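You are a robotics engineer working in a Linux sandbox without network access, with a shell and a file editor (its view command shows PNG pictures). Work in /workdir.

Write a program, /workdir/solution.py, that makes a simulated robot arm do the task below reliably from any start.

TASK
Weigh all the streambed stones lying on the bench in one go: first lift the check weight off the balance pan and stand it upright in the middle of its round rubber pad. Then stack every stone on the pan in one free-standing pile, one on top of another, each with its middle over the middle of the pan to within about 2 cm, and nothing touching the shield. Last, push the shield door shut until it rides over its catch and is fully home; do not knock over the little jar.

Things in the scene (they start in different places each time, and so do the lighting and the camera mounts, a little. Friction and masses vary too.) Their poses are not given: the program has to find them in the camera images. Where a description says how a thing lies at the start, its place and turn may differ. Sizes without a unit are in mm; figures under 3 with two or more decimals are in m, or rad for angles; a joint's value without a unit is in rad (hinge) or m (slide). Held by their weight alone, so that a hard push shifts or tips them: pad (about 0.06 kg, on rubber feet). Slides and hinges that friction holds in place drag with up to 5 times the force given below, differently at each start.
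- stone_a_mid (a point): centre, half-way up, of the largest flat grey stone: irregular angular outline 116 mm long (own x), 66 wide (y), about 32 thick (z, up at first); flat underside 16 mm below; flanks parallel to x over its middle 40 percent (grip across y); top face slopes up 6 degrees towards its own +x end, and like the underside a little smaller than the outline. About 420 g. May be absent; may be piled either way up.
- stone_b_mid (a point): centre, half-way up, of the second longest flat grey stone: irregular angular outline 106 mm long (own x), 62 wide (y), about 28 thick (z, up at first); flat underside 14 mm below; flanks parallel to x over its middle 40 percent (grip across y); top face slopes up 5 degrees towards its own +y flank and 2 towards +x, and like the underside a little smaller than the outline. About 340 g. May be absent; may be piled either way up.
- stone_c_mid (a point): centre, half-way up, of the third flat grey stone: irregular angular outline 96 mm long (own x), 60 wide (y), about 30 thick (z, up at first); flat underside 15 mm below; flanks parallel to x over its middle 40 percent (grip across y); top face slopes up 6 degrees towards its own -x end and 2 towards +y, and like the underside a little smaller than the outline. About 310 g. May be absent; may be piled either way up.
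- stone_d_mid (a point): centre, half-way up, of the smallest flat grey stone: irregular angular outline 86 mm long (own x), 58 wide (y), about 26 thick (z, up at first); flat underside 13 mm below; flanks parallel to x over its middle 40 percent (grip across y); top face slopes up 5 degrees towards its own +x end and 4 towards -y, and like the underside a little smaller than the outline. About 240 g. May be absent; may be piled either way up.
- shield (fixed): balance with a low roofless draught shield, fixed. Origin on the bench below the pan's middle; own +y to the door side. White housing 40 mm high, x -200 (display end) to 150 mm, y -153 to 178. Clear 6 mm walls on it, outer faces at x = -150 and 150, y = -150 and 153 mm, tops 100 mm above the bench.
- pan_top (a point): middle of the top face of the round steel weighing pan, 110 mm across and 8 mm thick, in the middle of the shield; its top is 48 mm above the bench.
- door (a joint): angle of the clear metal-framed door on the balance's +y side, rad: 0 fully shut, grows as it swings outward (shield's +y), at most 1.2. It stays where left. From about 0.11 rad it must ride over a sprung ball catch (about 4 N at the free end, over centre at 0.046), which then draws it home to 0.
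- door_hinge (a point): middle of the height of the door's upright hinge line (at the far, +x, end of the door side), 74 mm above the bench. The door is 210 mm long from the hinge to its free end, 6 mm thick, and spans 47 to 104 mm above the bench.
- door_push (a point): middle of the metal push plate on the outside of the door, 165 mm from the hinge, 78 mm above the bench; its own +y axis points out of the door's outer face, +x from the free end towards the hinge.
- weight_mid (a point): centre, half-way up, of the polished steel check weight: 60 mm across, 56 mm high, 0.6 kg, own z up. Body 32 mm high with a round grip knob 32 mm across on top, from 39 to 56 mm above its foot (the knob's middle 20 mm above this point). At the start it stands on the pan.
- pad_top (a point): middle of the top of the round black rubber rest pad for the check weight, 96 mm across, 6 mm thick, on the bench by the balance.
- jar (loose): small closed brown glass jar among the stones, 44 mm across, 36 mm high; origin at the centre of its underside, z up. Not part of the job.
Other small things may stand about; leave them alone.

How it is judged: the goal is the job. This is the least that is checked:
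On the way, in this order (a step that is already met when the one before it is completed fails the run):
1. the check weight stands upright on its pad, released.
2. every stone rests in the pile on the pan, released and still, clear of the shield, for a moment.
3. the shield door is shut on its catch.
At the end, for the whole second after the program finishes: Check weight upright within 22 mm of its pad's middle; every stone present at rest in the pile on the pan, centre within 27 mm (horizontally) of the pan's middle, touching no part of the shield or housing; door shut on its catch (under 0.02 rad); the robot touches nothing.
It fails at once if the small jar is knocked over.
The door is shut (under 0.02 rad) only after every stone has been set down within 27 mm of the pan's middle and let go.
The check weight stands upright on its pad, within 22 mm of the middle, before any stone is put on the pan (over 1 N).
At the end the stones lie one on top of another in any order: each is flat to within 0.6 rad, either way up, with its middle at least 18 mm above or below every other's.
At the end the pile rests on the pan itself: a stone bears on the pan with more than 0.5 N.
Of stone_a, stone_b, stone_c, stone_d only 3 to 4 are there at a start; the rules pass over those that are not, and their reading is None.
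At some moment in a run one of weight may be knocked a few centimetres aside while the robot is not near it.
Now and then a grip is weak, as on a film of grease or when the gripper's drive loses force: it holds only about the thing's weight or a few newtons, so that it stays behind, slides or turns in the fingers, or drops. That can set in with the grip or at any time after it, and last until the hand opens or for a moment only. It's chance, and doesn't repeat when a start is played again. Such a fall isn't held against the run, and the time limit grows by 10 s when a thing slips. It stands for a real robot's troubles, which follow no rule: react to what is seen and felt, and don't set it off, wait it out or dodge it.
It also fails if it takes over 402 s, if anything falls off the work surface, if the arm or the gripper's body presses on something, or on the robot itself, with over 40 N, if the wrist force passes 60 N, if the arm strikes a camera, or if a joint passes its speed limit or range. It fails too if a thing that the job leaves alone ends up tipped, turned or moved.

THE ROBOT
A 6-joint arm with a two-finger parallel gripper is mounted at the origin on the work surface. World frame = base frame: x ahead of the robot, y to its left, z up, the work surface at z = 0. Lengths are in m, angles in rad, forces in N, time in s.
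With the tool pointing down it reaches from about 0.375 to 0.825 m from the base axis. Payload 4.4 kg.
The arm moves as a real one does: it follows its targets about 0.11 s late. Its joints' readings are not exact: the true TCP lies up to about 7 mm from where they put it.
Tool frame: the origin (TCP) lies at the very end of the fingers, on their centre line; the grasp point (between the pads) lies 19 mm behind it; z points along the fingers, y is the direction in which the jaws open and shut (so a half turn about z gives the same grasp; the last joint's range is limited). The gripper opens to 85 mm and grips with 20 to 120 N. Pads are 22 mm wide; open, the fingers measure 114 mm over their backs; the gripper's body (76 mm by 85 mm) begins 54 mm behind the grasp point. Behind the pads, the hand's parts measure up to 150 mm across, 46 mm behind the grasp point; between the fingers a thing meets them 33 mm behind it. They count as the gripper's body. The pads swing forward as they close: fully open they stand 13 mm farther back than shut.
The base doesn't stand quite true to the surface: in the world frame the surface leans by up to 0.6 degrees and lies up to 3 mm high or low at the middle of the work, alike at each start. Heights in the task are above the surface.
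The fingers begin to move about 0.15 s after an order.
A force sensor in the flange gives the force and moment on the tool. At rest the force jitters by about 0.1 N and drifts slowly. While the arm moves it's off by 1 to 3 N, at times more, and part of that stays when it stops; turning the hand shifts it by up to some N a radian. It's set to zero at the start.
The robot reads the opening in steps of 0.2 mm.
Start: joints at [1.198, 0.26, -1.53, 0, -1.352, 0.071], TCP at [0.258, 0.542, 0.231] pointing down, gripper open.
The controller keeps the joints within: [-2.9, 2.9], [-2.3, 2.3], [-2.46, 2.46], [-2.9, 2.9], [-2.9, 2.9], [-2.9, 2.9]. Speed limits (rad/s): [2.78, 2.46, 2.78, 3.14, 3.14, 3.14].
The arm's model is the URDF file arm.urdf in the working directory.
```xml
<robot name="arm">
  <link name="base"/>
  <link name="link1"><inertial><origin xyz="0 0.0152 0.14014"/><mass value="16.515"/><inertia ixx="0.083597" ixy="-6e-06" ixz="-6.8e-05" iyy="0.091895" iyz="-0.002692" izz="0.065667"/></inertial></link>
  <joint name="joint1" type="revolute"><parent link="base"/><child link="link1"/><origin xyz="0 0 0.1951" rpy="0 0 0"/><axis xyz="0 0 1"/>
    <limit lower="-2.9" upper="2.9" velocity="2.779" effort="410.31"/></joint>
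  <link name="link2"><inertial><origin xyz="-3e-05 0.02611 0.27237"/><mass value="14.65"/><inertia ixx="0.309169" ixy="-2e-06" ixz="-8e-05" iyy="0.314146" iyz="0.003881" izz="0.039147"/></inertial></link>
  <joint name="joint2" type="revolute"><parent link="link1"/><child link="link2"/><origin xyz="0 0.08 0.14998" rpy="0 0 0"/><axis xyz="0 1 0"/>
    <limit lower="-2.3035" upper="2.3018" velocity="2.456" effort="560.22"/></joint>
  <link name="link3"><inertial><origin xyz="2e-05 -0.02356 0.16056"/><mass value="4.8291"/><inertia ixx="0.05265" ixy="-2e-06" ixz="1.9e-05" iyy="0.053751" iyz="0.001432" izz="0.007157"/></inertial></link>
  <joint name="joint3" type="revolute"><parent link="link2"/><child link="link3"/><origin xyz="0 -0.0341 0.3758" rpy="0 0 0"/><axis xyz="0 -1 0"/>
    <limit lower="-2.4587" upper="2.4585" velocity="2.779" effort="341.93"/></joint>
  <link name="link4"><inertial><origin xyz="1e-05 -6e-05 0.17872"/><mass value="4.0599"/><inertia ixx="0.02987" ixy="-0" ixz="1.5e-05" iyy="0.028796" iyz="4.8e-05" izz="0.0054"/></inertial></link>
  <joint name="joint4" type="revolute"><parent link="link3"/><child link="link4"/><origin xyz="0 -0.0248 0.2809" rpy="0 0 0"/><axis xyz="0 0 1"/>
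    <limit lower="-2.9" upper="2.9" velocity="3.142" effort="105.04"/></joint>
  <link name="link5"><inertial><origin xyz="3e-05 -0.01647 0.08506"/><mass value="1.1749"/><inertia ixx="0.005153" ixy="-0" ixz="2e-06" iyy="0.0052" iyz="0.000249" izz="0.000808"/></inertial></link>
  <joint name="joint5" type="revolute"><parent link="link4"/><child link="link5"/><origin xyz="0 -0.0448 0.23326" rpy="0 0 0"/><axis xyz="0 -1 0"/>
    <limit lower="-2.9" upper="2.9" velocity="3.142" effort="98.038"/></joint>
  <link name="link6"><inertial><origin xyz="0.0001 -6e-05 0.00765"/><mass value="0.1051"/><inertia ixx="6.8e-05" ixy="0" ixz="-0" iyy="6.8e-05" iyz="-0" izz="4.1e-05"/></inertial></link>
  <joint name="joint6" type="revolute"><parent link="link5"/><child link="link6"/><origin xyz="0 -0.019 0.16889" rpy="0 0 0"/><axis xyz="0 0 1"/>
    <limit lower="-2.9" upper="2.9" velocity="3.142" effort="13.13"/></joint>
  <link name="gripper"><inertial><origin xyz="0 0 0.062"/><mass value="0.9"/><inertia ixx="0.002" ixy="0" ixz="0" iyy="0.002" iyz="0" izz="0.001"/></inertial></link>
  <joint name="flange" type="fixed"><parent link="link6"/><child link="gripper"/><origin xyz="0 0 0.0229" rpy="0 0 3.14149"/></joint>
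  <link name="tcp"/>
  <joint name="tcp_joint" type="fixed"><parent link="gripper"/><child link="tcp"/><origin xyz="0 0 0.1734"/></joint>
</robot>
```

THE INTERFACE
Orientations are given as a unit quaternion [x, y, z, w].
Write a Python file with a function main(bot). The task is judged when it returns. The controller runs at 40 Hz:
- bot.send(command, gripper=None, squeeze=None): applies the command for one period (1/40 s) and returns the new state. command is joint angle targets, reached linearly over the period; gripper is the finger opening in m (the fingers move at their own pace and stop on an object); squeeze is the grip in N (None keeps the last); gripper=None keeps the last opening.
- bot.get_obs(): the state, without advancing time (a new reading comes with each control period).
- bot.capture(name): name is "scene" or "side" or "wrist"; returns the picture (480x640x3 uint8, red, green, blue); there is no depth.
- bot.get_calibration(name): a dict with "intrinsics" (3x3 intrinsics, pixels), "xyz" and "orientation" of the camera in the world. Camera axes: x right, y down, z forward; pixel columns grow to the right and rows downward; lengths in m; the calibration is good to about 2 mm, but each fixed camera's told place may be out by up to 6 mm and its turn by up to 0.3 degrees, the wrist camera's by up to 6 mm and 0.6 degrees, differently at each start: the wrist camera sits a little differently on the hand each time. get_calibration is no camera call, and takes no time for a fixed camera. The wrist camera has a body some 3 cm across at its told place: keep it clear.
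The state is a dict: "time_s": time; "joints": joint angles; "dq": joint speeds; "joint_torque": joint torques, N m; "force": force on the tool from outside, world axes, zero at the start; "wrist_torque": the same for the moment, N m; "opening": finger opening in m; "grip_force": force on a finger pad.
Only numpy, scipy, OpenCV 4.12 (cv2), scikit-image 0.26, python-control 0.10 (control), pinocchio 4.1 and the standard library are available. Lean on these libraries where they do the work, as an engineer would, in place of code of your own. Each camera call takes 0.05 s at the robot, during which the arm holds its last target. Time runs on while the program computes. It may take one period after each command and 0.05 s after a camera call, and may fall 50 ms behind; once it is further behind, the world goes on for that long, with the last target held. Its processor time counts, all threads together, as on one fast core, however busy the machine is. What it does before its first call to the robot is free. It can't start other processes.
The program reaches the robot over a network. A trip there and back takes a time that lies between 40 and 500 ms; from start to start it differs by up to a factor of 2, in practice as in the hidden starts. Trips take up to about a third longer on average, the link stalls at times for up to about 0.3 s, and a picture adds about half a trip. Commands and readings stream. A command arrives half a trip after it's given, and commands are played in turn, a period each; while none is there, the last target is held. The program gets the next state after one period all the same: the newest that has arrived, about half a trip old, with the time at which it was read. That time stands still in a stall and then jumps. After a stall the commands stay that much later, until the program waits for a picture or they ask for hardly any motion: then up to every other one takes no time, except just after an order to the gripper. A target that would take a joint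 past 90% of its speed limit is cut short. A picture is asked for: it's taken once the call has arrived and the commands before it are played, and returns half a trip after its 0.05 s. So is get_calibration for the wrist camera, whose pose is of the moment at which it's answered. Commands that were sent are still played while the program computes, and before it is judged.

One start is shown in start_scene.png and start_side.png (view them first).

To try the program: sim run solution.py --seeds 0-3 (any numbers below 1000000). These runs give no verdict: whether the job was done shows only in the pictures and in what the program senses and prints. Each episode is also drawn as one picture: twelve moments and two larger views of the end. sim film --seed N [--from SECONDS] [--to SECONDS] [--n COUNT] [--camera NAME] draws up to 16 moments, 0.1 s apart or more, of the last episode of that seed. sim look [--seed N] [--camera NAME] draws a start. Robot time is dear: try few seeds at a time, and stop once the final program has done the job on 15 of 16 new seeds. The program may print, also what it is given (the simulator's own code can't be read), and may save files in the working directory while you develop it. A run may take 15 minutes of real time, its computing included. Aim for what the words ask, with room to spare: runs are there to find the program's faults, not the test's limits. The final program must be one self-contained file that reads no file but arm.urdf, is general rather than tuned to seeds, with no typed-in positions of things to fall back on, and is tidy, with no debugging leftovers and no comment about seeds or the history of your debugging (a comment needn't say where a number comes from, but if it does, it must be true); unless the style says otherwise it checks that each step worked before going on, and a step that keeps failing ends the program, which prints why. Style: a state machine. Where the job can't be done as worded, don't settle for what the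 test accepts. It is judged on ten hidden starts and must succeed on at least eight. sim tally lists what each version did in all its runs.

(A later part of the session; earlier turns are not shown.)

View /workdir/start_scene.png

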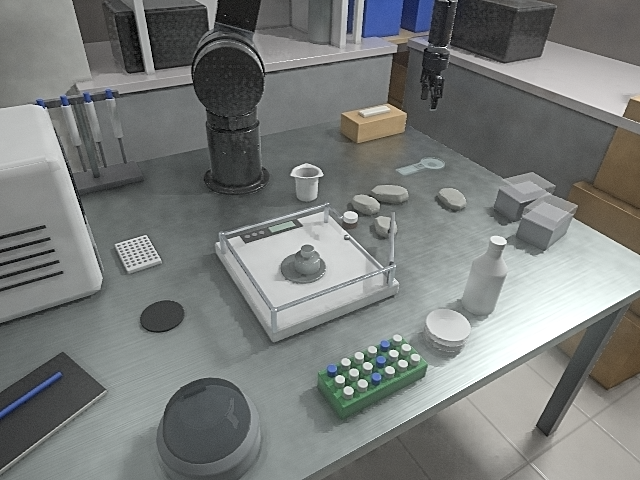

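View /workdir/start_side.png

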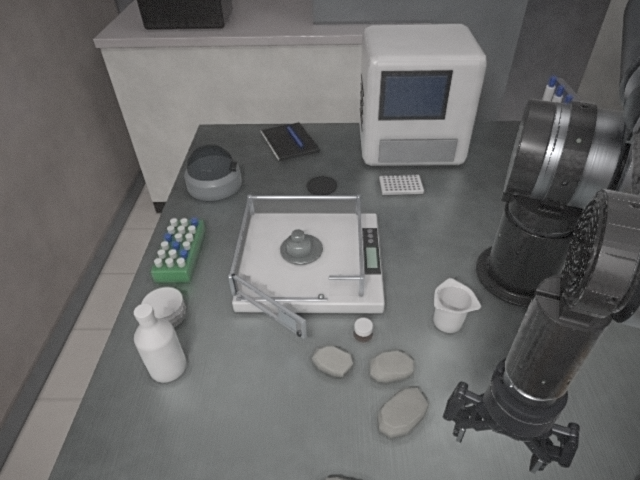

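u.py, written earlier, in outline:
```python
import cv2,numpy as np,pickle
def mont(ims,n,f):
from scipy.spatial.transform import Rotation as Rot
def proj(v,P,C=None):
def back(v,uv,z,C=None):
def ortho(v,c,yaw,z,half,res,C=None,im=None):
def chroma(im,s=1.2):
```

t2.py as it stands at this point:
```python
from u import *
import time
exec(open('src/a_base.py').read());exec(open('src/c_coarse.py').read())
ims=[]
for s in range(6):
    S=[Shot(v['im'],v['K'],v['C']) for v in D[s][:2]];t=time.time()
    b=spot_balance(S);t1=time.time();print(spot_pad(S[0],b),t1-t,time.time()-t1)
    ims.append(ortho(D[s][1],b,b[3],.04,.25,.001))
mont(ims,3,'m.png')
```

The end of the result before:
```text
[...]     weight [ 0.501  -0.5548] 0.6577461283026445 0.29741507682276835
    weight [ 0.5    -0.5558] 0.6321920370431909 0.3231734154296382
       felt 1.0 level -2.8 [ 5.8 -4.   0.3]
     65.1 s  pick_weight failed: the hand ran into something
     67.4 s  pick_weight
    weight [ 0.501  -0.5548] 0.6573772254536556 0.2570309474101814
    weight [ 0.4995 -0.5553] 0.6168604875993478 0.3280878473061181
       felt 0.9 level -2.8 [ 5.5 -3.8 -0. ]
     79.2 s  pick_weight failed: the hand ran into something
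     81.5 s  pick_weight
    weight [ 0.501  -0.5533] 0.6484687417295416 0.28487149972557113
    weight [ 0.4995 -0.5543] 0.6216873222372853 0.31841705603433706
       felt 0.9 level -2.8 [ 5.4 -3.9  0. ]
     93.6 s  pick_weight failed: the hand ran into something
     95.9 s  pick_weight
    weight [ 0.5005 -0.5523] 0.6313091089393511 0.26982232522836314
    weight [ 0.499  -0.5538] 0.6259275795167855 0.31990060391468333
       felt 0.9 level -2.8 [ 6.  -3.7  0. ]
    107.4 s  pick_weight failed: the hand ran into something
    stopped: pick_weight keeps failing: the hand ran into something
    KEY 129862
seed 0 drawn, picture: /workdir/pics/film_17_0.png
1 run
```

```bash
cd /workdir; cat >> u.py <<'E'
def R(s): return pickle.load(open(f'data/run{s}.pkl','rb'))
def show(s,t0,t1,step=4):
    ns={};exec(open('src/a_base.py').read()+open('src/b_arm.py').read(),ns)
    L=[l for l in R(s)['log'] if t0<=l['time_s']<=t1]
    for l in L[::step]:print(f"{l['time_s']:.2f}",(ns['forward'](l['qc'])[:3,3]*1e3).round(1),((ns['forward'](l['joints'])[:3,3]-ns['forward'](l['qc'])[:3,3])*1e3).round(1),l['force'].round(1),l['wrist_torque'].round(2),round(l['opening']*1e3,1),round(l['grip_force'],1))
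E
python -c "
from u import *
show(0,30,50,5);print();show(0,62,66,3)"; sim film --seed 0 --from 45 --to 53 --n 12
```

```text
30.00 [ 507.8 -241.9  117.3] [0.2 0.2 0.5] [ 6.7 -9.7 -0.3] [-0.32 -0.23 -0.11] 0.0 0.0
30.12 [ 507.8 -241.9  116.6] [0.2 0.2 1.1] [ 6.7 -9.3 -0.1] [-0.33 -0.23 -0.11] 0.0 0.0
30.15 [ 507.8 -241.9  116.3] [0.2 0.2 1.5] [  6.6 -10.    0. ] [-0.33 -0.22 -0.11] 0.0 0.0
30.37 [ 507.8 -241.9  116.1] [-0.   0.2  0.8] [ 6.8 -9.8  0.1] [-0.32 -0.23 -0.11] 0.0 0.0
30.49 [ 507.8 -241.9  115.5] [-0.2 -0.   1.3] [ 7.1 -9.6  0.3] [-0.33 -0.24 -0.11] 0.0 0.0
30.62 [ 507.8 -241.9  114.9] [ 0.  -0.2  1.9] [  6.8 -10.   -0. ] [-0.33 -0.24 -0.11] 0.0 0.0
30.74 [ 507.8 -241.9  114.3] [ 0.2 -0.3  2.6] [ 6.6 -9.5  0.2] [-0.32 -0.23 -0.11] 0.0 0.0
30.88 [ 507.8 -241.9  113.8] [ 0.4 -0.3  2.4] [ 6.9 -9.9  0.3] [-0.33 -0.23 -0.11] 0.0 0.0
31.00 [ 507.8 -241.9  113.1] [ 0.4 -0.3  2. ] [  6.6 -10.1   0.5] [-0.34 -0.24 -0.11] 0.0 0.0
31.12 [ 507.8 -241.9  112.5] [ 0.3 -0.3  1.8] [  6.9 -10.3  -0.1] [-0.33 -0.23 -0.12] 0.0 0.0
31.24 [ 507.8 -241.9  111.9] [-0.3 -0.1  1.3] [ 7.1 -9.7 -0.3] [-0.33 -0.24 -0.11] 0.0 0.0
31.36 [ 507.8 -241.9  111.3] [-0.3 -0.1  1.5] [  7.1 -10.    0.2] [-0.34 -0.25 -0.12] 0.0 0.0
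31.49 [ 507.8 -241.9  110.6] [ 0.  -0.2  1.8] [  6.8 -10.    0.3] [-0.34 -0.24 -0.1 ] 0.0 0.0
31.62 [ 507.8 -241.9  110. ] [ 0.2 -0.3  1.9] [  6.7 -10.3   0.2] [-0.34 -0.23 -0.12] 0.0 0.0
31.73 [ 507.8 -241.9  109.4] [ 0.4 -0.3  2. ] [ 7.2 -9.7  0.6] [-0.33 -0.24 -0.11] 0.0 0.0
31.88 [ 507.8 -241.9  108.8] [-0.2 -0.1  1.4] [ 7.  -9.9  0.3] [-0.33 -0.23 -0.12] 0.0 0.0
31.99 [ 507.8 -241.9  108.1] [-0.4 -0.   1.3] [  7.3 -10.2   0.1] [-0.33 -0.24 -0.12] 0.0 0.0
32.12 [ 507.8 -241.9  108. ] [-0.1 -0.1  1. ] [ 7.  -9.8  0.6] [-0.33 -0.24 -0.11] 0.0 0.0
32.24 [ 507.8 -241.9  108. ] [ 0.1 -0.2  0.6] [ 6.9 -9.8  0. ] [-0.33 -0.23 -0.11] 0.0 0.0
32.37 [ 507.8 -241.9  107.9] [ 0.2 -0.3  0.4] [ 6.4 -9.7  0.4] [-0.33 -0.23 -0.11] 0.0 0.0
32.50 [ 507.8 -241.9  107.5] [ 0.2 -0.3  0.7] [ 6.7 -9.4  0.4] [-0.33 -0.23 -0.11] 0.0 0.0
32.62 [ 507.8 -241.9  107.1] [ 0.3 -0.1  1. ] [  6.8 -10.2   0.3] [-0.34 -0.23 -0.11] 0.0 0.0
32.74 [ 507.8 -241.9  106.7] [-0.1  0.3  0.7] [ 6.9 -9.4  0.5] [-0.33 -0.23 -0.11] 0.0 0.0
32.87 [ 507.8 -241.9  106.4] [-0.2  0.4  0.8] [ 7.  -9.9  0.9] [-0.33 -0.23 -0.11] 0.0 0.0
32.99 [ 507.8 -241.9  106. ] [-0.2  0.4  0.7] [  6.6 -10.1   0.5] [-0.33 -0.22 -0.11] 0.0 0.0
33.12 [ 507.8 -241.9  105.6] [-0.2  0.4  0.4] [ 6.7 -9.6  0.8] [-0.33 -0.22 -0.11] 0.0 0.0
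33.23 [ 507.8 -241.9  105.2] [-0.1  0.3  0.5] [ 6.8 -9.9  1. ] [-0.33 -0.23 -0.11] 0.0 0.0
33.37 [ 507.8 -241.9  104.9] [0.2 0.2 0.8] [  6.7 -10.1   0.7] [-0.33 -0.22 -0.11] 0.0 0.0
33.49 [ 507.8 -241.9  104.5] [0.4 0.2 1.1] [ 6.7 -9.5  0.6] [-0.32 -0.23 -0.11] 0.0 0.0
33.62 [ 507.8 -241.9  104.1] [0.5 0.1 1.2] [ 6.7 -9.8  0.2] [-0.32 -0.22 -0.11] 0.0 0.0
33.74 [ 507.8 -241.9  103.7] [ 0.4 -0.2  1.2] [  6.6 -10.1  -0.1] [-0.33 -0.23 -0.11] 0.0 0.0
33.87 [ 507.8 -241.9  103.4] [-0.4 -0.1  0.6] [ 6.5 -9.8  0.5] [-0.32 -0.22 -0.12] 0.0 0.0
33.99 [ 507.8 -241.9  103. ] [-0.5 -0.1  0.5] [  6.9 -10.3   0.4] [-0.34 -0.23 -0.11] 0.0 0.0
34.12 [ 507.8 -241.9  102.6] [-0.4 -0.1  0.6] [  6.7 -10.1   0.5] [-0.33 -0.23 -0.13] 0.0 0.0
34.24 [ 507.8 -241.9  102.2] [-0.2 -0.2  0.7] [  6.8 -10.    0.5] [-0.34 -0.22 -0.11] 0.0 0.0
34.37 [ 507.8 -241.9  101.9] [-0.1 -0.2  0.8] [  7.  -10.3   0.7] [-0.34 -0.23 -0.11] 0.0 0.0
34.49 [ 507.8 -241.9  101.5] [ 0.  -0.3  1. ] [ 7.1 -9.8  0.4] [-0.34 -0.23 -0.12] 0.0 0.0
34.62 [ 507.8 -241.9  101.1] [ 0.2 -0.3  1.1] [ 6.8 -9.9  0.4] [-0.33 -0.23 -0.11] 0.0 0.0
34.74 [ 507.8 -241.9  100.7] [ 0.3 -0.4  1.2] [ 6.8 -9.7  1. ] [-0.32 -0.23 -0.11] 0.0 0.0
34.87 [ 507.8 -241.9  100.4] [-0.1 -0.2  0.8] [ 8.2 -9.7  9.8] [-0.27 -0.5  -0.12] 0.0 4.7
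34.99 [ 507.7 -242.1  101.9] [ 0.  -0.  -0.7] [ 7.  -8.7 19.3] [-0.07 -0.23 -0.12] 0.0 9.5
35.12 [ 507.7 -242.1  103.9] [ 0.  -0.  -2.7] [ 7.1 -8.8 19.4] [-0.07 -0.23 -0.12] 0.0 9.5
35.23 [ 507.7 -242.1  106.3] [ 0.  -0.  -5.1] [ 7.  -8.5 19.7] [-0.09 -0.24 -0.12] 0.0 9.5
35.38 [ 507.7 -242.1  107.3] [ 0.  -0.  -6.2] [ 6.9 -8.8 19.2] [-0.07 -0.23 -0.12] 0.0 9.5
35.49 [ 507.7 -242.1  107.4] [ 0.  -0.  -6.3] [ 7.  -8.9 19.2] [-0.07 -0.23 -0.12] 0.0 9.5
35.62 [ 507.7 -242.1  107.4] [-0.4  0.1 -6.2] [ 10.  -11.4  17.2] [-0.59 -0.91 -0.11] 0.0 8.4
35.75 [ 507.7 -242.1  107.4] [-0.6  0.2 -6.2] [ 10.2 -11.6  16.8] [-0.6  -0.93 -0.11] 0.0 8.4
35.87 [ 507.7 -242.1  107.4] [-1.   0.3 -6. ] [  4.4 -14.6  21.8] [-1.04  0.09 -0.13] 15.6 10.8
36.00 [ 507.7 -242.1  107.4] [-1.   0.4 -6.1] [  7.1 -10.4   0.8] [-0.36 -0.28 -0.11] 35.8 0.0
36.11 [ 507.7 -242.1  107.4] [-2.3  0.9 -5.9] [  6.7 -10.    0.1] [-0.33 -0.24 -0.11] 51.9 0.0
36.24 [ 507.7 -242.1  107.3] [-2.4  0.9 -4.3] [  6.8 -10.1  -0.2] [-0.33 -0.24 -0.11] 60.0 0.0
36.37 [ 507.7 -242.1  106.6] [-2.1  0.8 -1.7] [  6.6 -10.1  -0.4] [-0.34 -0.22 -0.12] 60.0 0.0
36.48 [ 507.7 -242.1  104.5] [-1.8  0.7  1.3] [ 6.7 -9.9 -0.6] [-0.33 -0.21 -0.11] 60.0 0.0
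36.62 [ 507.8 -242.   101.2] [-0.5  0.1  5.7] [ 6.3 -9.5  0. ] [-0.33 -0.22 -0.1 ] 60.0 0.0
36.74 [ 507.8 -242.    97.1] [-0.3 -0.   9.9] [ 6.1 -9.6 -0.4] [-0.33 -0.21 -0.11] 60.0 0.0
36.86 [ 507.8 -242.    93.1] [ 0.5 -0.4 13.7] [  5.9 -10.    0.3] [-0.32 -0.2  -0.12] 60.0 0.0
36.99 [ 507.8 -241.9   89.8] [ 2.9 -1.3 13.7] [ 7.  -9.8  0.2] [-0.34 -0.22 -0.12] 60.0 0.0
37.12 [ 507.8 -241.9   87.7] [ 3.5 -1.6 10.2] [  7.  -10.1   0.3] [-0.33 -0.24 -0.12] 60.0 0.0
37.24 [ 507.8 -241.9   86.9] [ 1.3 -0.8  4.4] [  6.2 -10.5  -0. ] [-0.35 -0.22 -0.12] 60.0 0.0
37.36 [ 507.8 -241.9   86.9] [-0.4 -0.1  0.7] [  7.2 -10.1   0. ] [-0.34 -0.22 -0.11] 60.0 0.0
37.49 [ 507.8 -241.9   86.9] [-0.2 -0.2 -0. ] [  6.9 -10.6   0.1] [-0.35 -0.25 -0.11] 60.0 0.0
37.62 [ 507.8 -241.9   86.9] [-0.  -0.3 -0. ] [  6.8 -10.6   0.2] [-0.35 -0.24 -0.12] 60.0 0.0
37.74 [ 507.8 -241.9   86.9] [ 0.  -0.3 -0. ] [  6.6 -10.4   0.4] [-0.35 -0.24 -0.11] 60.0 0.0
37.87 [ 507.8 -241.9   86.9] [ 0.  -0.3 -0. ] [  6.7 -10.3   0.1] [-0.34 -0.24 -0.12] 60.0 0.0
37.98 [ 507.8 -241.9   86.9] [ 0.1 -0.2 -0. ] [ 9.9 -4.7  5. ] [ 0.73 -0.72 -0.1 ] 52.9 2.5
38.12 [ 507.8 -241.9   86.9] [ 0.  -0.3 -0.1] [  6.2 -11.4   1.3] [-0.77 -0.04 -0.13] 31.7 2.3
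38.25 [ 507.8 -241.9   86.9] [ 0.1 -0.3  0.1] [  6.9 -11.8  16.5] [-0.6  -0.3  -0.12] 30.5 29.0
38.37 [ 507.8 -241.9   87. ] [ 0.1 -0.3 -0.1] [  7.4 -12.   16.9] [-0.6  -0.3  -0.12] 30.5 29.0
38.49 [ 507.8 -241.9   91.9] [ 0.1 -0.3 -4.9] [  7.  -11.6  16.9] [-0.59 -0.3  -0.11] 30.5 29.0
38.62 [ 507.8 -241.9  105.8] [  0.1  -0.3 -18.9] [  7.  -11.8  17. ] [-0.59 -0.3  -0.13] 30.5 29.0
38.75 [ 507.8 -241.9  125.9] [  0.1  -0.3 -38.8] [  7.3 -11.9   0.3] [-0.61 -0.25 -0.12] 30.5 29.6
38.87 [ 507.8 -241.9  145.2] [ -5.8   2.  -53.7] [ 5.4 -9.3 -8. ] [-0.27 -0.07 -0.11] 30.3 30.2
38.99 [ 507.8 -241.9  157.4] [ -7.1   2.5 -46.5] [ 5.7 -8.8 -6.9] [-0.29 -0.14 -0.11] 30.3 30.2
39.12 [ 507.8 -241.9  160.7] [ -1.7   0.4 -22.1] [ 6.8 -9.7 -6. ] [-0.33 -0.25 -0.11] 30.3 30.3
39.24 [ 507.7 -242.6  160.7] [ 1.3 -0.  -2.7] [ 6.1 -9.6 -4.7] [-0.33 -0.24 -0.11] 30.3 30.3
39.38 [ 507.1 -248.8  160.7] [2.1 6.2 2.7] [ 6.8 -9.4 -5.2] [-0.3  -0.22 -0.11] 30.3 30.3
39.49 [ 505.4 -264.5  160.7] [ 3.1 22.1  2.4] [ 6.8 -9.9 -5.9] [-0.32 -0.24 -0.12] 30.3 30.3
39.62 [ 502.7 -290.2  160.7] [ 5.2 46.8  0.7] [ 7.8 -8.  -5.1] [-0.13 -0.22 -0.11] 30.3 30.3
39.74 [ 499.2 -324.2  160.7] [ 7.6 68.1  0.4] [ 7.  -8.9 -6.2] [-0.15 -0.24 -0.11] 30.3 30.3
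39.87 [ 495.1 -362.9  160.7] [ 9.1 81.6  0.7] [  7.1 -10.1  -5.9] [-0.23 -0.23 -0.12] 30.3 30.3
39.99 [ 490.9 -402.   160.7] [ 9.3 88.   0.6] [ 7.3 -9.1 -6.4] [-0.25 -0.23 -0.12] 30.3 30.3
40.12 [ 487.2 -437.2  160.7] [ 8.3 82.7  0.2] [  6.2 -10.2  -6.4] [-0.32 -0.22 -0.12] 30.3 30.3
40.23 [ 484.3 -464.8  160.7] [ 7.3 75.6 -0.2] [  5.4 -11.4  -5.9] [-0.4  -0.2  -0.13] 30.3 30.3
40.38 [ 482.5 -482.5  160.7] [ 4.5 51.3 -1.5] [  5.5 -12.2  -5.5] [-0.47 -0.2  -0.13] 30.3 30.3
40.49 [ 481.6 -490.4  160.7] [ 2.4 31.1 -2.8] [  6.9 -13.5  -6.1] [-0.52 -0.18 -0.13] 30.3 30.3
40.62 [ 481.5 -491.8  160.7] [ 0.3 10.6 -4. ] [  5.7 -13.4  -6.4] [-0.55 -0.18 -0.13] 30.3 30.3
40.73 [ 481.5 -491.8  159.6] [-0.4  1.9 -2.9] [  5.2 -13.8  -6. ] [-0.53 -0.17 -0.13] 30.3 30.3
40.87 [ 481.5 -491.8  153. ] [-0.5  0.2  4.8] [  5.1 -11.7  -6.4] [-0.4  -0.15 -0.14] 30.3 30.3
41.00 [ 481.5 -491.8  139.7] [-0.4  0.1 18.7] [  5.2 -12.2  -6.4] [-0.39 -0.17 -0.12] 30.3 30.3
41.12 [ 481.5 -491.8  121.9] [ 0.2 -0.4 36.7] [  4.2 -11.   -5.3] [-0.24 -0.   -0.13] 30.3 30.3
41.24 [ 481.5 -491.8  103.3] [ 3.2 -3.1 49.9] [  6.2 -12.9  -3.9] [-0.4  -0.2  -0.14] 30.3 30.3
41.37 [ 481.5 -491.8   87.8] [ 1.9 -2.  46.5] [  5.5 -12.7  -5.5] [-0.41 -0.2  -0.13] 30.3 30.3
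41.50 [ 481.5 -491.8   78.5] [-0.5  0.3 28.7] [  5.4 -12.3  -7.2] [-0.38 -0.16 -0.12] 30.3 30.3
41.62 [ 481.5 -491.8   75.6] [-1.8  1.4 11.8] [  5.7 -13.1  -7.4] [-0.41 -0.18 -0.13] 30.3 30.2
41.74 [ 481.5 -491.8   75.5] [-1.8  1.4  0.4] [  6.  -12.6  -6.7] [-0.41 -0.19 -0.13] 30.3 30.2
41.88 [ 481.5 -491.8   74.7] [-0.9  0.6 -1. ] [  6.  -12.8  -6. ] [-0.43 -0.22 -0.13] 30.3 30.3
41.98 [ 481.5 -491.8   72.7] [-0.6  0.3  1. ] [  5.9 -12.7  -6. ] [-0.41 -0.19 -0.13] 30.3 30.3
42.12 [ 481.5 -491.8   69.8] [-0.3  0.1  3.8] [  5.9 -12.7  -6.1] [-0.41 -0.18 -0.14] 30.3 30.3
42.24 [ 481.5 -491.8   66.9] [ 0.4 -0.6  6.7] [  6.3 -12.7  -5.7] [-0.42 -0.21 -0.13] 30.3 30.3
42.37 [ 481.5 -491.8   64.7] [ 0.5 -0.7  7.9] [  5.7 -12.8  -5.7] [-0.41 -0.17 -0.14] 30.3 30.3
42.48 [ 481.5 -491.8   63.6] [ 0.8 -1.   7.6] [  6.2 -13.2  -5.6] [-0.41 -0.19 -0.13] 30.3 30.3
42.62 [ 481.5 -491.8   63.5] [ 0.6 -0.8  4.2] [  6.  -12.7  -5.5] [-0.41 -0.19 -0.13] 30.3 30.3
42.73 [ 481.5 -491.8   63.5] [-0.1 -0.2  0.7] [  5.8 -12.6  -6.1] [-0.4  -0.19 -0.14] 30.3 30.3
42.87 [ 481.5 -491.8   63.5] [-0.5  0.2 -1. ] [  6.2 -12.3  -5.6] [-0.39 -0.19 -0.14] 30.3 30.3
42.99 [ 481.5 -491.8   63.3] [-0.5  0.2 -0.7] [  5.9 -12.2  -5.6] [-0.4  -0.21 -0.13] 30.3 30.3
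43.12 [ 481.5 -491.8   62.6] [-0.5  0.2 -0.1] [  5.7 -12.7  -5.3] [-0.4  -0.2  -0.13] 30.3 30.3
43.24 [ 481.5 -491.8   62. ] [-0.5  0.2  0.5] [  5.8 -12.6  -5.7] [-0.4  -0.2  -0.14] 30.3 30.3
43.38 [ 481.5 -491.8   61.4] [-0.2 -0.1  1.2] [  5.7 -12.6  -6. ] [-0.37 -0.17 -0.13] 30.3 30.3
43.49 [ 481.5 -491.8   60.8] [ 0.1 -0.4  1.8] [  5.7 -12.3  -5.8] [-0.39 -0.17 -0.14] 30.3 30.3
43.62 [ 481.5 -491.8   60.1] [ 0.4 -0.6  2.4] [  5.3 -12.3  -5.7] [-0.4  -0.18 -0.13] 30.3 30.3
43.75 [ 481.5 -491.8   59.8] [ 0.4 -1.1  2.8] [  4.9 -12.7  -5.6] [-0.44 -0.18 -0.12] 30.3 30.3
43.88 [ 481.5 -491.8   59.3] [-0.2 -0.6  2.1] [  5.9 -12.9  -5.9] [-0.39 -0.18 -0.14] 30.3 30.3
43.88 [ 481.5 -491.8   59. ] [-0.2 -0.6  2.3] [  5.9 -12.9  -5.9] [-0.39 -0.18 -0.14] 30.3 30.3
44.11 [ 481.5 -491.8   58.5] [-0.7 -0.1  0.6] [  5.9 -13.3  -6.1] [-0.42 -0.19 -0.14] 30.3 30.3
44.24 [ 481.5 -491.8   57.9] [-0.6 -0.2  1. ] [  5.8 -13.2  -5.7] [-0.42 -0.18 -0.14] 30.3 30.3
44.38 [ 481.5 -491.8   57.3] [-0.4 -0.4  1.6] [  5.8 -13.2  -6.1] [-0.42 -0.18 -0.14] 30.3 30.3
44.50 [ 481.5 -491.8   56.6] [ 0.  -0.4  2.1] [  5.9 -12.8  -5.9] [-0.41 -0.2  -0.14] 30.3 30.3
44.62 [ 481.5 -491.8   56. ] [ 0.2 -0.1  1.8] [  5.8 -12.9  -5.7] [-0.41 -0.19 -0.13] 30.3 30.3
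44.74 [ 481.5 -491.8   55.4] [ 0.2 -0.1  1.5] [  5.1 -12.8  -6.4] [-0.4  -0.18 -0.13] 30.3 30.3
44.87 [ 481.5 -491.8   54.8] [ 0.3 -0.2  1.7] [  5.6 -12.9  -6. ] [-0.42 -0.18 -0.14] 30.3 30.3
44.98 [ 481.5 -491.8   54.1] [ 0.5 -0.3  2. ] [  6.  -12.8  -5.9] [-0.42 -0.21 -0.14] 30.3 30.3
45.12 [ 481.5 -491.8   53.5] [-0.   0.1  1.6] [  5.7 -13.   -6. ] [-0.42 -0.18 -0.14] 30.3 30.3
45.24 [ 481.5 -491.8   52.9] [-0.2  0.3  1.4] [  5.6 -13.4  -5.7] [-0.42 -0.19 -0.14] 30.3 30.3
45.35 [ 481.5 -491.8   52.3] [-0.1  0.2  1.5] [  5.5 -13.1  -5.9] [-0.41 -0.18 -0.13] 30.3 30.3
45.49 [ 481.5 -491.8   51.8] [0.  0.1 1.4] [  5.9 -13.3  -5.8] [-0.41 -0.18 -0.13] 30.3 30.3
45.61 [ 481.5 -491.8   51.1] [0.1 0.  1.5] [  5.2 -13.2  -6. ] [-0.41 -0.18 -0.13] 30.3 30.3
45.74 [ 481.5 -491.8   50.5] [ 0.2 -0.1  1.7] [  5.4 -12.9  -5.8] [-0.4  -0.19 -0.13] 30.3 30.3
45.87 [ 481.5 -491.8   49.9] [ 0.3 -0.2  1.8] [  5.8 -12.7  -5.9] [-0.41 -0.18 -0.13] 30.3 30.3
46.00 [ 481.5 -491.8   49.3] [ 0.5 -0.3  1.8] [  5.6 -12.6  -5.9] [-0.4  -0.18 -0.12] 30.3 30.3
46.12 [ 481.5 -491.8   48.7] [-0.1  0.2  1.2] [  5.3 -12.9  -5.4] [-0.4  -0.18 -0.13] 30.3 30.3
46.23 [ 481.5 -491.8   48.7] [-0.2  0.4  0.4] [  5.3 -12.8  -5.6] [-0.43 -0.17 -0.13] 30.3 30.3
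46.37 [ 481.5 -491.8   48.4] [0.1 0.6 0.2] [  5.7 -12.7  -5.9] [-0.42 -0.19 -0.13] 30.3 30.3
46.49 [ 481.5 -491.8   48. ] [0.1 0.6 0.3] [  5.5 -12.7  -6.2] [-0.41 -0.17 -0.14] 30.3 30.3
46.61 [ 481.5 -491.8   47.6] [0.2 0.5 0.7] [  5.7 -12.9  -6.2] [-0.41 -0.19 -0.14] 30.3 30.3
46.74 [ 481.5 -491.8   47.2] [0.4 0.4 1.1] [  5.3 -13.2  -6. ] [-0.42 -0.18 -0.14] 30.3 30.3
46.87 [ 481.5 -491.8   46.9] [0.4 0.4 1. ] [  5.8 -12.5  -6. ] [-0.41 -0.19 -0.13] 30.3 30.3
46.99 [ 481.5 -491.8   46.5] [0.3 0.5 0.6] [  5.6 -12.5  -6.1] [-0.4  -0.19 -0.13] 30.3 30.3
47.12 [ 481.5 -491.8   46.1] [0.3 0.5 0.5] [  5.8 -12.7  -6. ] [-0.41 -0.19 -0.13] 30.3 30.3
47.24 [ 481.5 -491.8   45.7] [0.4 0.3 0.7] [  5.6 -12.2  -6.1] [-0.4  -0.19 -0.14] 30.3 30.3
47.37 [ 481.5 -491.8   45.4] [0.6 0.2 1.1] [  5.6 -12.8  -5.7] [-0.4  -0.18 -0.13] 30.3 30.3
47.49 [ 481.5 -491.8   45. ] [0.6 0.1 1.2] [  5.7 -12.7  -6. ] [-0.4  -0.18 -0.12] 30.3 30.3
47.62 [ 481.5 -491.8   44.6] [0.7 0.1 1.1] [  5.7 -12.8  -5.8] [-0.4  -0.18 -0.13] 30.3 30.3
47.75 [ 481.5 -491.8   44.2] [0.7 0.1 1.1] [  5.6 -12.5  -5.8] [-0.41 -0.17 -0.13] 30.3 30.3
47.88 [ 481.5 -491.8   43.9] [0.4 0.4 0.8] [  6.1 -12.1  -5.6] [-0.4  -0.19 -0.14] 30.3 30.3
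47.99 [ 481.5 -491.8   43.5] [-0.   0.7  0.4] [  6.2 -12.3  -5.9] [-0.39 -0.19 -0.14] 30.3 30.3
48.12 [ 481.5 -491.2   44. ] [-0.1 -0.2 -0.2] [ 7.1 -9.9  2.3] [ 0.13 -0.54 -0.12] 30.3 30.9
48.24 [ 481.5 -491.2   44. ] [-0.2 -0.4 -0.3] [ 6.2 -9.   5.2] [ 0.34 -0.35 -0.12] 30.3 31.2
48.37 [ 481.5 -491.2   44. ] [-0.2 -0.4 -0.3] [ 5.6 -8.3  8.5] [ 0.45 -0.26 -0.12] 30.3 31.5
48.49 [ 481.5 -491.2   44. ] [-0.2 -0.4 -0.3] [  5.8 -12.6   0.2] [-0.43 -0.2  -0.13] 42.4 0.0
48.62 [ 481.5 -491.2   44. ] [-0.2 -0.4 -0.3] [  5.7 -13.    0.3] [-0.44 -0.2  -0.14] 59.8 0.0
48.74 [ 481.5 -491.2   45. ] [-0.2 -0.4 -1.3] [  5.9 -12.7   0.1] [-0.43 -0.2  -0.14] 60.0 0.0
48.86 [ 481.5 -491.2   50.2] [-0.5 -0.1 -6.9] [  5.7 -13.    0.6] [-0.43 -0.21 -0.14] 60.0 0.0
48.98 [ 481.5 -491.2   59.6] [ -0.9   0.3 -16.7] [  6.  -12.7  -0.2] [-0.42 -0.19 -0.13] 60.0 0.0
49.12 [ 481.5 -491.2   70.5] [ -0.8   0.2 -26.9] [  6.6 -13.1  -0.1] [-0.46 -0.23 -0.13] 60.0 0.0
49.24 [ 481.5 -491.2   79.2] [ -3.2   2.4 -29.8] [  5.8 -12.2  -0.9] [-0.42 -0.19 -0.13] 60.0 0.0
49.37 [ 481.5 -491.2   83.4] [ -3.6   2.7 -21. ] [  5.4 -12.1  -0.2] [-0.42 -0.17 -0.13] 60.0 0.0
49.49 [ 481.5 -491.2   84. ] [-0.6  0.  -5.9] [  5.4 -13.2   0.5] [-0.44 -0.19 -0.14] 60.0 0.0
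49.62 [ 481.5 -491.2   86.1] [ 1.1 -1.5  0.2] [  5.8 -12.6   0.3] [-0.44 -0.19 -0.14] 60.0 0.0
49.74 [ 481.5 -491.2   95. ] [ 0.7 -1.2 -8.2] [  6.  -12.7  -0.7] [-0.43 -0.2  -0.14] 60.0 0.0
49.87 [ 481.5 -491.2  111.8] [ -0.1  -0.5 -25. ] [  6.1 -13.   -0.3] [-0.46 -0.21 -0.14] 60.0 0.0
49.99 [ 481.5 -491.2  134.5] [ -2.2   1.5 -46.2] [  6.1 -12.5  -1.1] [-0.43 -0.2  -0.13] 60.0 0.0

62.02 [ 501.9 -562.4   60.5] [0.6 0.2 1.7] [ 5.8 -3.7  0. ] [-0.12 -0.2  -0.05] 0.0 0.0
62.09 [ 501.9 -562.4   60.5] [0.7 0.1 1.4] [ 6.  -3.8  0.3] [-0.12 -0.2  -0.05] 0.0 0.0
62.17 [ 501.9 -562.4   60.5] [ 0.5 -0.2  1.2] [ 5.8 -3.8  0.2] [-0.13 -0.19 -0.05] 0.0 0.0
62.24 [ 501.9 -562.4   60.5] [ 0.1 -0.1  0.5] [ 5.5 -3.6 -0. ] [-0.12 -0.18 -0.05] 0.0 0.0
62.33 [ 501.9 -562.4   60.4] [-0.6 -0.  -0.2] [ 5.3 -4.3 -0.2] [-0.13 -0.18 -0.05] 0.0 0.0
62.39 [ 501.9 -562.4   60.2] [-0.8 -0.1 -0.2] [ 5.4 -3.8  0.1] [-0.12 -0.18 -0.05] 0.0 0.0
62.46 [ 501.9 -562.4   59.9] [-0.8 -0.1 -0. ] [ 5.6 -4.2  0.5] [-0.13 -0.19 -0.05] 0.0 0.0
62.55 [ 501.9 -562.4   59.7] [-0.8 -0.1  0.2] [ 5.5 -3.6 -0. ] [-0.13 -0.18 -0.05] 0.0 0.0
62.62 [ 501.9 -562.4   59.5] [-0.8 -0.1  0.4] [ 5.3 -3.9  0.6] [-0.12 -0.18 -0.05] 0.0 0.0
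62.68 [ 501.9 -562.4   59.3] [-0.8 -0.1  0.7] [ 5.6 -4.1  0.2] [-0.13 -0.19 -0.05] 0.0 0.0
62.76 [ 501.9 -562.4   59. ] [-0.8 -0.1  0.9] [ 4.7 -3.7  0.1] [-0.09 -0.15 -0.05] 0.0 0.0
62.84 [ 501.9 -562.4   58.8] [-0.4 -0.5  1.1] [ 5.6 -3.8  0. ] [-0.13 -0.19 -0.05] 0.0 0.0
62.92 [ 501.9 -562.4   58.6] [-0.4 -0.5  1.3] [ 5.  -3.7  0.3] [-0.13 -0.19 -0.06] 0.0 0.0
62.99 [ 501.9 -562.4   58.4] [-0.5 -0.4  1.1] [ 5.3 -3.8 -0.1] [-0.12 -0.19 -0.06] 0.0 0.0
63.07 [ 501.9 -562.4   58.1] [-0.7 -0.3  0.7] [ 5.4 -3.9  0.3] [-0.12 -0.19 -0.05] 0.0 0.0
63.14 [ 501.9 -562.4   57.9] [-0.7 -0.3  0.5] [ 5.7 -4.1  0.4] [-0.12 -0.19 -0.05] 0.0 0.0
63.22 [ 501.9 -562.4   57.7] [-0.4 -0.5  0.5] [ 6.  -4.1  0.1] [-0.12 -0.2  -0.05] 0.0 0.0
63.29 [ 501.9 -562.4   57.5] [-0.4 -0.5  0.6] [ 5.5 -4.1  0.1] [-0.12 -0.19 -0.05] 0.0 0.0
63.37 [ 501.9 -562.4   57.2] [-0.4 -0.5  0.8] [ 5.7 -3.9  0.6] [-0.13 -0.19 -0.06] 0.0 0.0
63.43 [ 501.9 -562.4   57. ] [-0.4 -0.5  1.1] [ 5.6 -4.   0.4] [-0.12 -0.19 -0.05] 0.0 0.0
63.52 [ 501.9 -562.4   56.8] [-0.3 -0.6  1.3] [ 5.2 -3.8  0.6] [-0.12 -0.18 -0.06] 0.0 0.0
63.59 [ 501.9 -562.4   56.6] [ 0.  -0.9  1.5] [ 6.3 -3.9  0.3] [-0.12 -0.19 -0.05] 0.0 0.0
63.67 [ 501.9 -562.4   56.3] [-0.  -0.9  1.7] [ 5.9 -4.   0.2] [-0.13 -0.19 -0.05] 0.0 0.0
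63.73 [ 501.9 -562.4   56.1] [-0.1 -0.8  1.6] [ 5.9 -3.8  0.1] [-0.13 -0.19 -0.06] 0.0 0.0
63.82 [ 501.8 -563.2   57.6] [-0.  -0.  -0.3] [ 6.5 -4.4 18.2] [-0.2  -0.44 -0.05] 0.0 9.1
63.88 [ 501.8 -563.2   57.9] [ 0.1 -0.1 -0.6] [ 3.6 -1.8 21.9] [ 0.35  0.21 -0.05] 0.0 11.0
63.97 [ 501.8 -563.2   58.9] [ 0.1 -0.1 -1.5] [ 3.6 -1.9 21.6] [ 0.36  0.22 -0.06] 0.0 10.8
64.03 [ 501.8 -563.2   60.4] [ 0.1 -0.1 -3. ] [ 3.4 -1.7 21.7] [ 0.36  0.23 -0.06] 0.0 10.8
64.11 [ 501.8 -563.2   61.9] [ 0.1 -0.1 -4.6] [ 3.4 -1.7 21.8] [ 0.36  0.22 -0.05] 0.0 10.8
64.20 [ 501.8 -563.2   63.1] [ 0.1 -0.1 -5.7] [ 3.3 -1.6 21.4] [ 0.36  0.23 -0.04] 0.0 10.8
64.27 [ 501.8 -563.2   63.6] [ 0.1 -0.1 -6.2] [ 3.5 -1.5 21.6] [ 0.36  0.22 -0.06] 0.0 10.8
64.34 [ 501.8 -563.2   63.6] [ 0.1 -0.1 -6.3] [ 3.1 -1.7 21.7] [ 0.37  0.22 -0.06] 0.0 10.8
64.42 [ 501.8 -563.2   63.6] [ 0.1 -0.1 -6.3] [ 3.4 -1.6 21.8] [ 0.36  0.22 -0.06] 0.0 10.8
64.49 [ 501.8 -563.2   63.6] [-0.   0.  -6.3] [ 7.7 -5.4 20.1] [-0.38 -0.64 -0.06] 0.0 10.0
64.56 [ 501.8 -563.2   63.6] [-0.   0.  -6.3] [ 7.6 -5.1 20. ] [-0.37 -0.64 -0.06] 0.0 10.0
64.65 [ 501.8 -563.2   63.6] [-0.   0.  -6.3] [ 7.7 -5.2 20.1] [-0.38 -0.64 -0.06] 0.0 10.0
64.72 [ 501.8 -563.2   63.6] [ 0.  -0.1 -6.1] [  8.  -13.1  31.2] [-1.87 -0.67 -0.06] 8.1 15.5
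64.80 [ 501.8 -563.2   63.6] [ 0.  -0.1 -6.2] [  8.6 -14.4  26.4] [-2.01 -0.76 -0.05] 20.6 13.0
64.87 [ 501.8 -563.2   63.6] [-0.  -0.1 -6.2] [  7.6 -12.9  30.8] [-1.29 -0.41 -0.05] 30.7 15.1
64.94 [ 501.8 -563.2   63.6] [-0.1  0.  -6.3] [ 6.6 -8.6 17.3] [-0.65 -0.25 -0.04] 42.0 8.2
65.02 [ 501.8 -563.2   63.6] [-0.1  0.2 -6.5] [ 5.7 -3.9 -0.3] [-0.12 -0.2  -0.06] 53.1 0.0
65.09 [ 501.8 -563.2   63.6] [-0.8  0.8 -6.5] [ 5.8 -3.7 -0.6] [-0.14 -0.2  -0.06] 60.0 0.0
65.16 [ 500.9 -562.3   57.2] [-0.6  0.6  0. ] [ 5.7 -4.2  0.2] [-0.13 -0.2  -0.05] 60.0 0.0
65.24 [ 500.9 -562.3   57.2] [-1.  1.  0.] [ 5.6 -4.3 -0.6] [-0.13 -0.2  -0.05] 60.0 0.0
65.32 [ 500.9 -562.3   57.2] [-1.2  1.2  0.3] [ 6.  -3.6 -0. ] [-0.11 -0.19 -0.05] 60.0 0.0
65.39 [ 500.9 -562.3   57.2] [-1.2  1.2  0.4] [ 5.9 -3.9 -0.1] [-0.13 -0.2  -0.06] 60.0 0.0
65.47 [ 500.9 -562.3   57.2] [-1.2  1.2  0.4] [ 5.9 -3.8 -0. ] [-0.13 -0.21 -0.05] 61.4 0.0
65.54 [ 500.9 -562.3   57.2] [-1.2  1.2  0.4] [ 6.  -3.8  0.1] [-0.13 -0.2  -0.06] 71.1 0.0
65.57 [ 500.9 -562.3   57.3] [-1.2  1.2  0.3] [ 5.8 -3.9  0.1] [-0.13 -0.21 -0.06] 71.9 0.0
65.57 [ 500.9 -562.3   57.9] [-1.2  1.2 -0.3] [ 5.8 -3.9  0.1] [-0.13 -0.21 -0.06] 71.9 0.0
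65.77 [ 500.9 -562.3   59.4] [-0.3  0.3 -1.8] [ 5.7 -4.3  0.2] [-0.14 -0.2  -0.05] 71.9 0.0
65.84 [ 500.9 -562.3   62. ] [-0.2  0.2 -4.4] [ 5.9 -4.2 -0.1] [-0.14 -0.2  -0.05] 71.9 0.0
65.92 [ 500.9 -562.3   66. ] [-0.1  0.1 -8.4] [ 5.9 -4.2 -0.2] [-0.14 -0.21 -0.05] 71.9 0.0
65.99 [ 500.9 -562.3   71.4] [ -0.1   0.1 -13.8] [ 6.  -4.4 -0.1] [-0.15 -0.2  -0.05] 71.9 0.0
picture: /workdir/pics/part_0_0.png
```

View /workdir/pics/part_0_0.png

```bash
cd /workdir; python -c "
from u import *
r=R(0);S=r['shots'];print([(i,round(s['t'],1)) for i,s in enumerate(S)])
ims=[]
for v,c in [(S[12],(.48,-.5)),(Cc[1]['shots'][12],(.48,-.5)),(D[3][14],(.48,-.5))]:
    im=ortho(v,c,0,0,.2,.000625);cv2.circle(im,(320,320),3,(255,0,0),-1);ims.append(im[80:560])
mont([S[i]['im'] for i in (8,10,11,12,13,14)]+ims,3,'m.png')"
```

View /workdir/m.png

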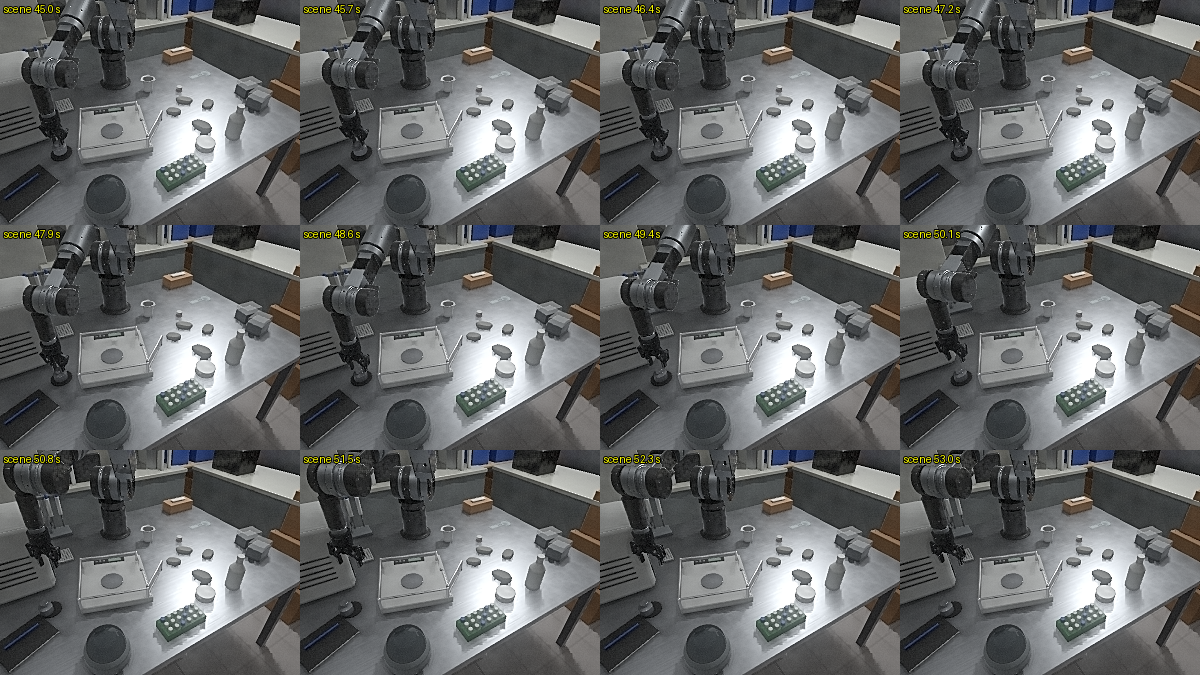

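```text
[(0, 0), (1, 0), (2, 6.7), (3, 8.5), (4, 11.2), (5, 14.0), (6, 16.4), (7, 20.1), (8, 23.0), (9, 25.3), (10, 27.2), (11, 50.6), (12, 52.6), (13, 55.8), (14, 58.0), (15, 69.7), (16, 72.0), (17, 83.8), (18, 86.1), (19, 98.1), (20, 100.4)]
```

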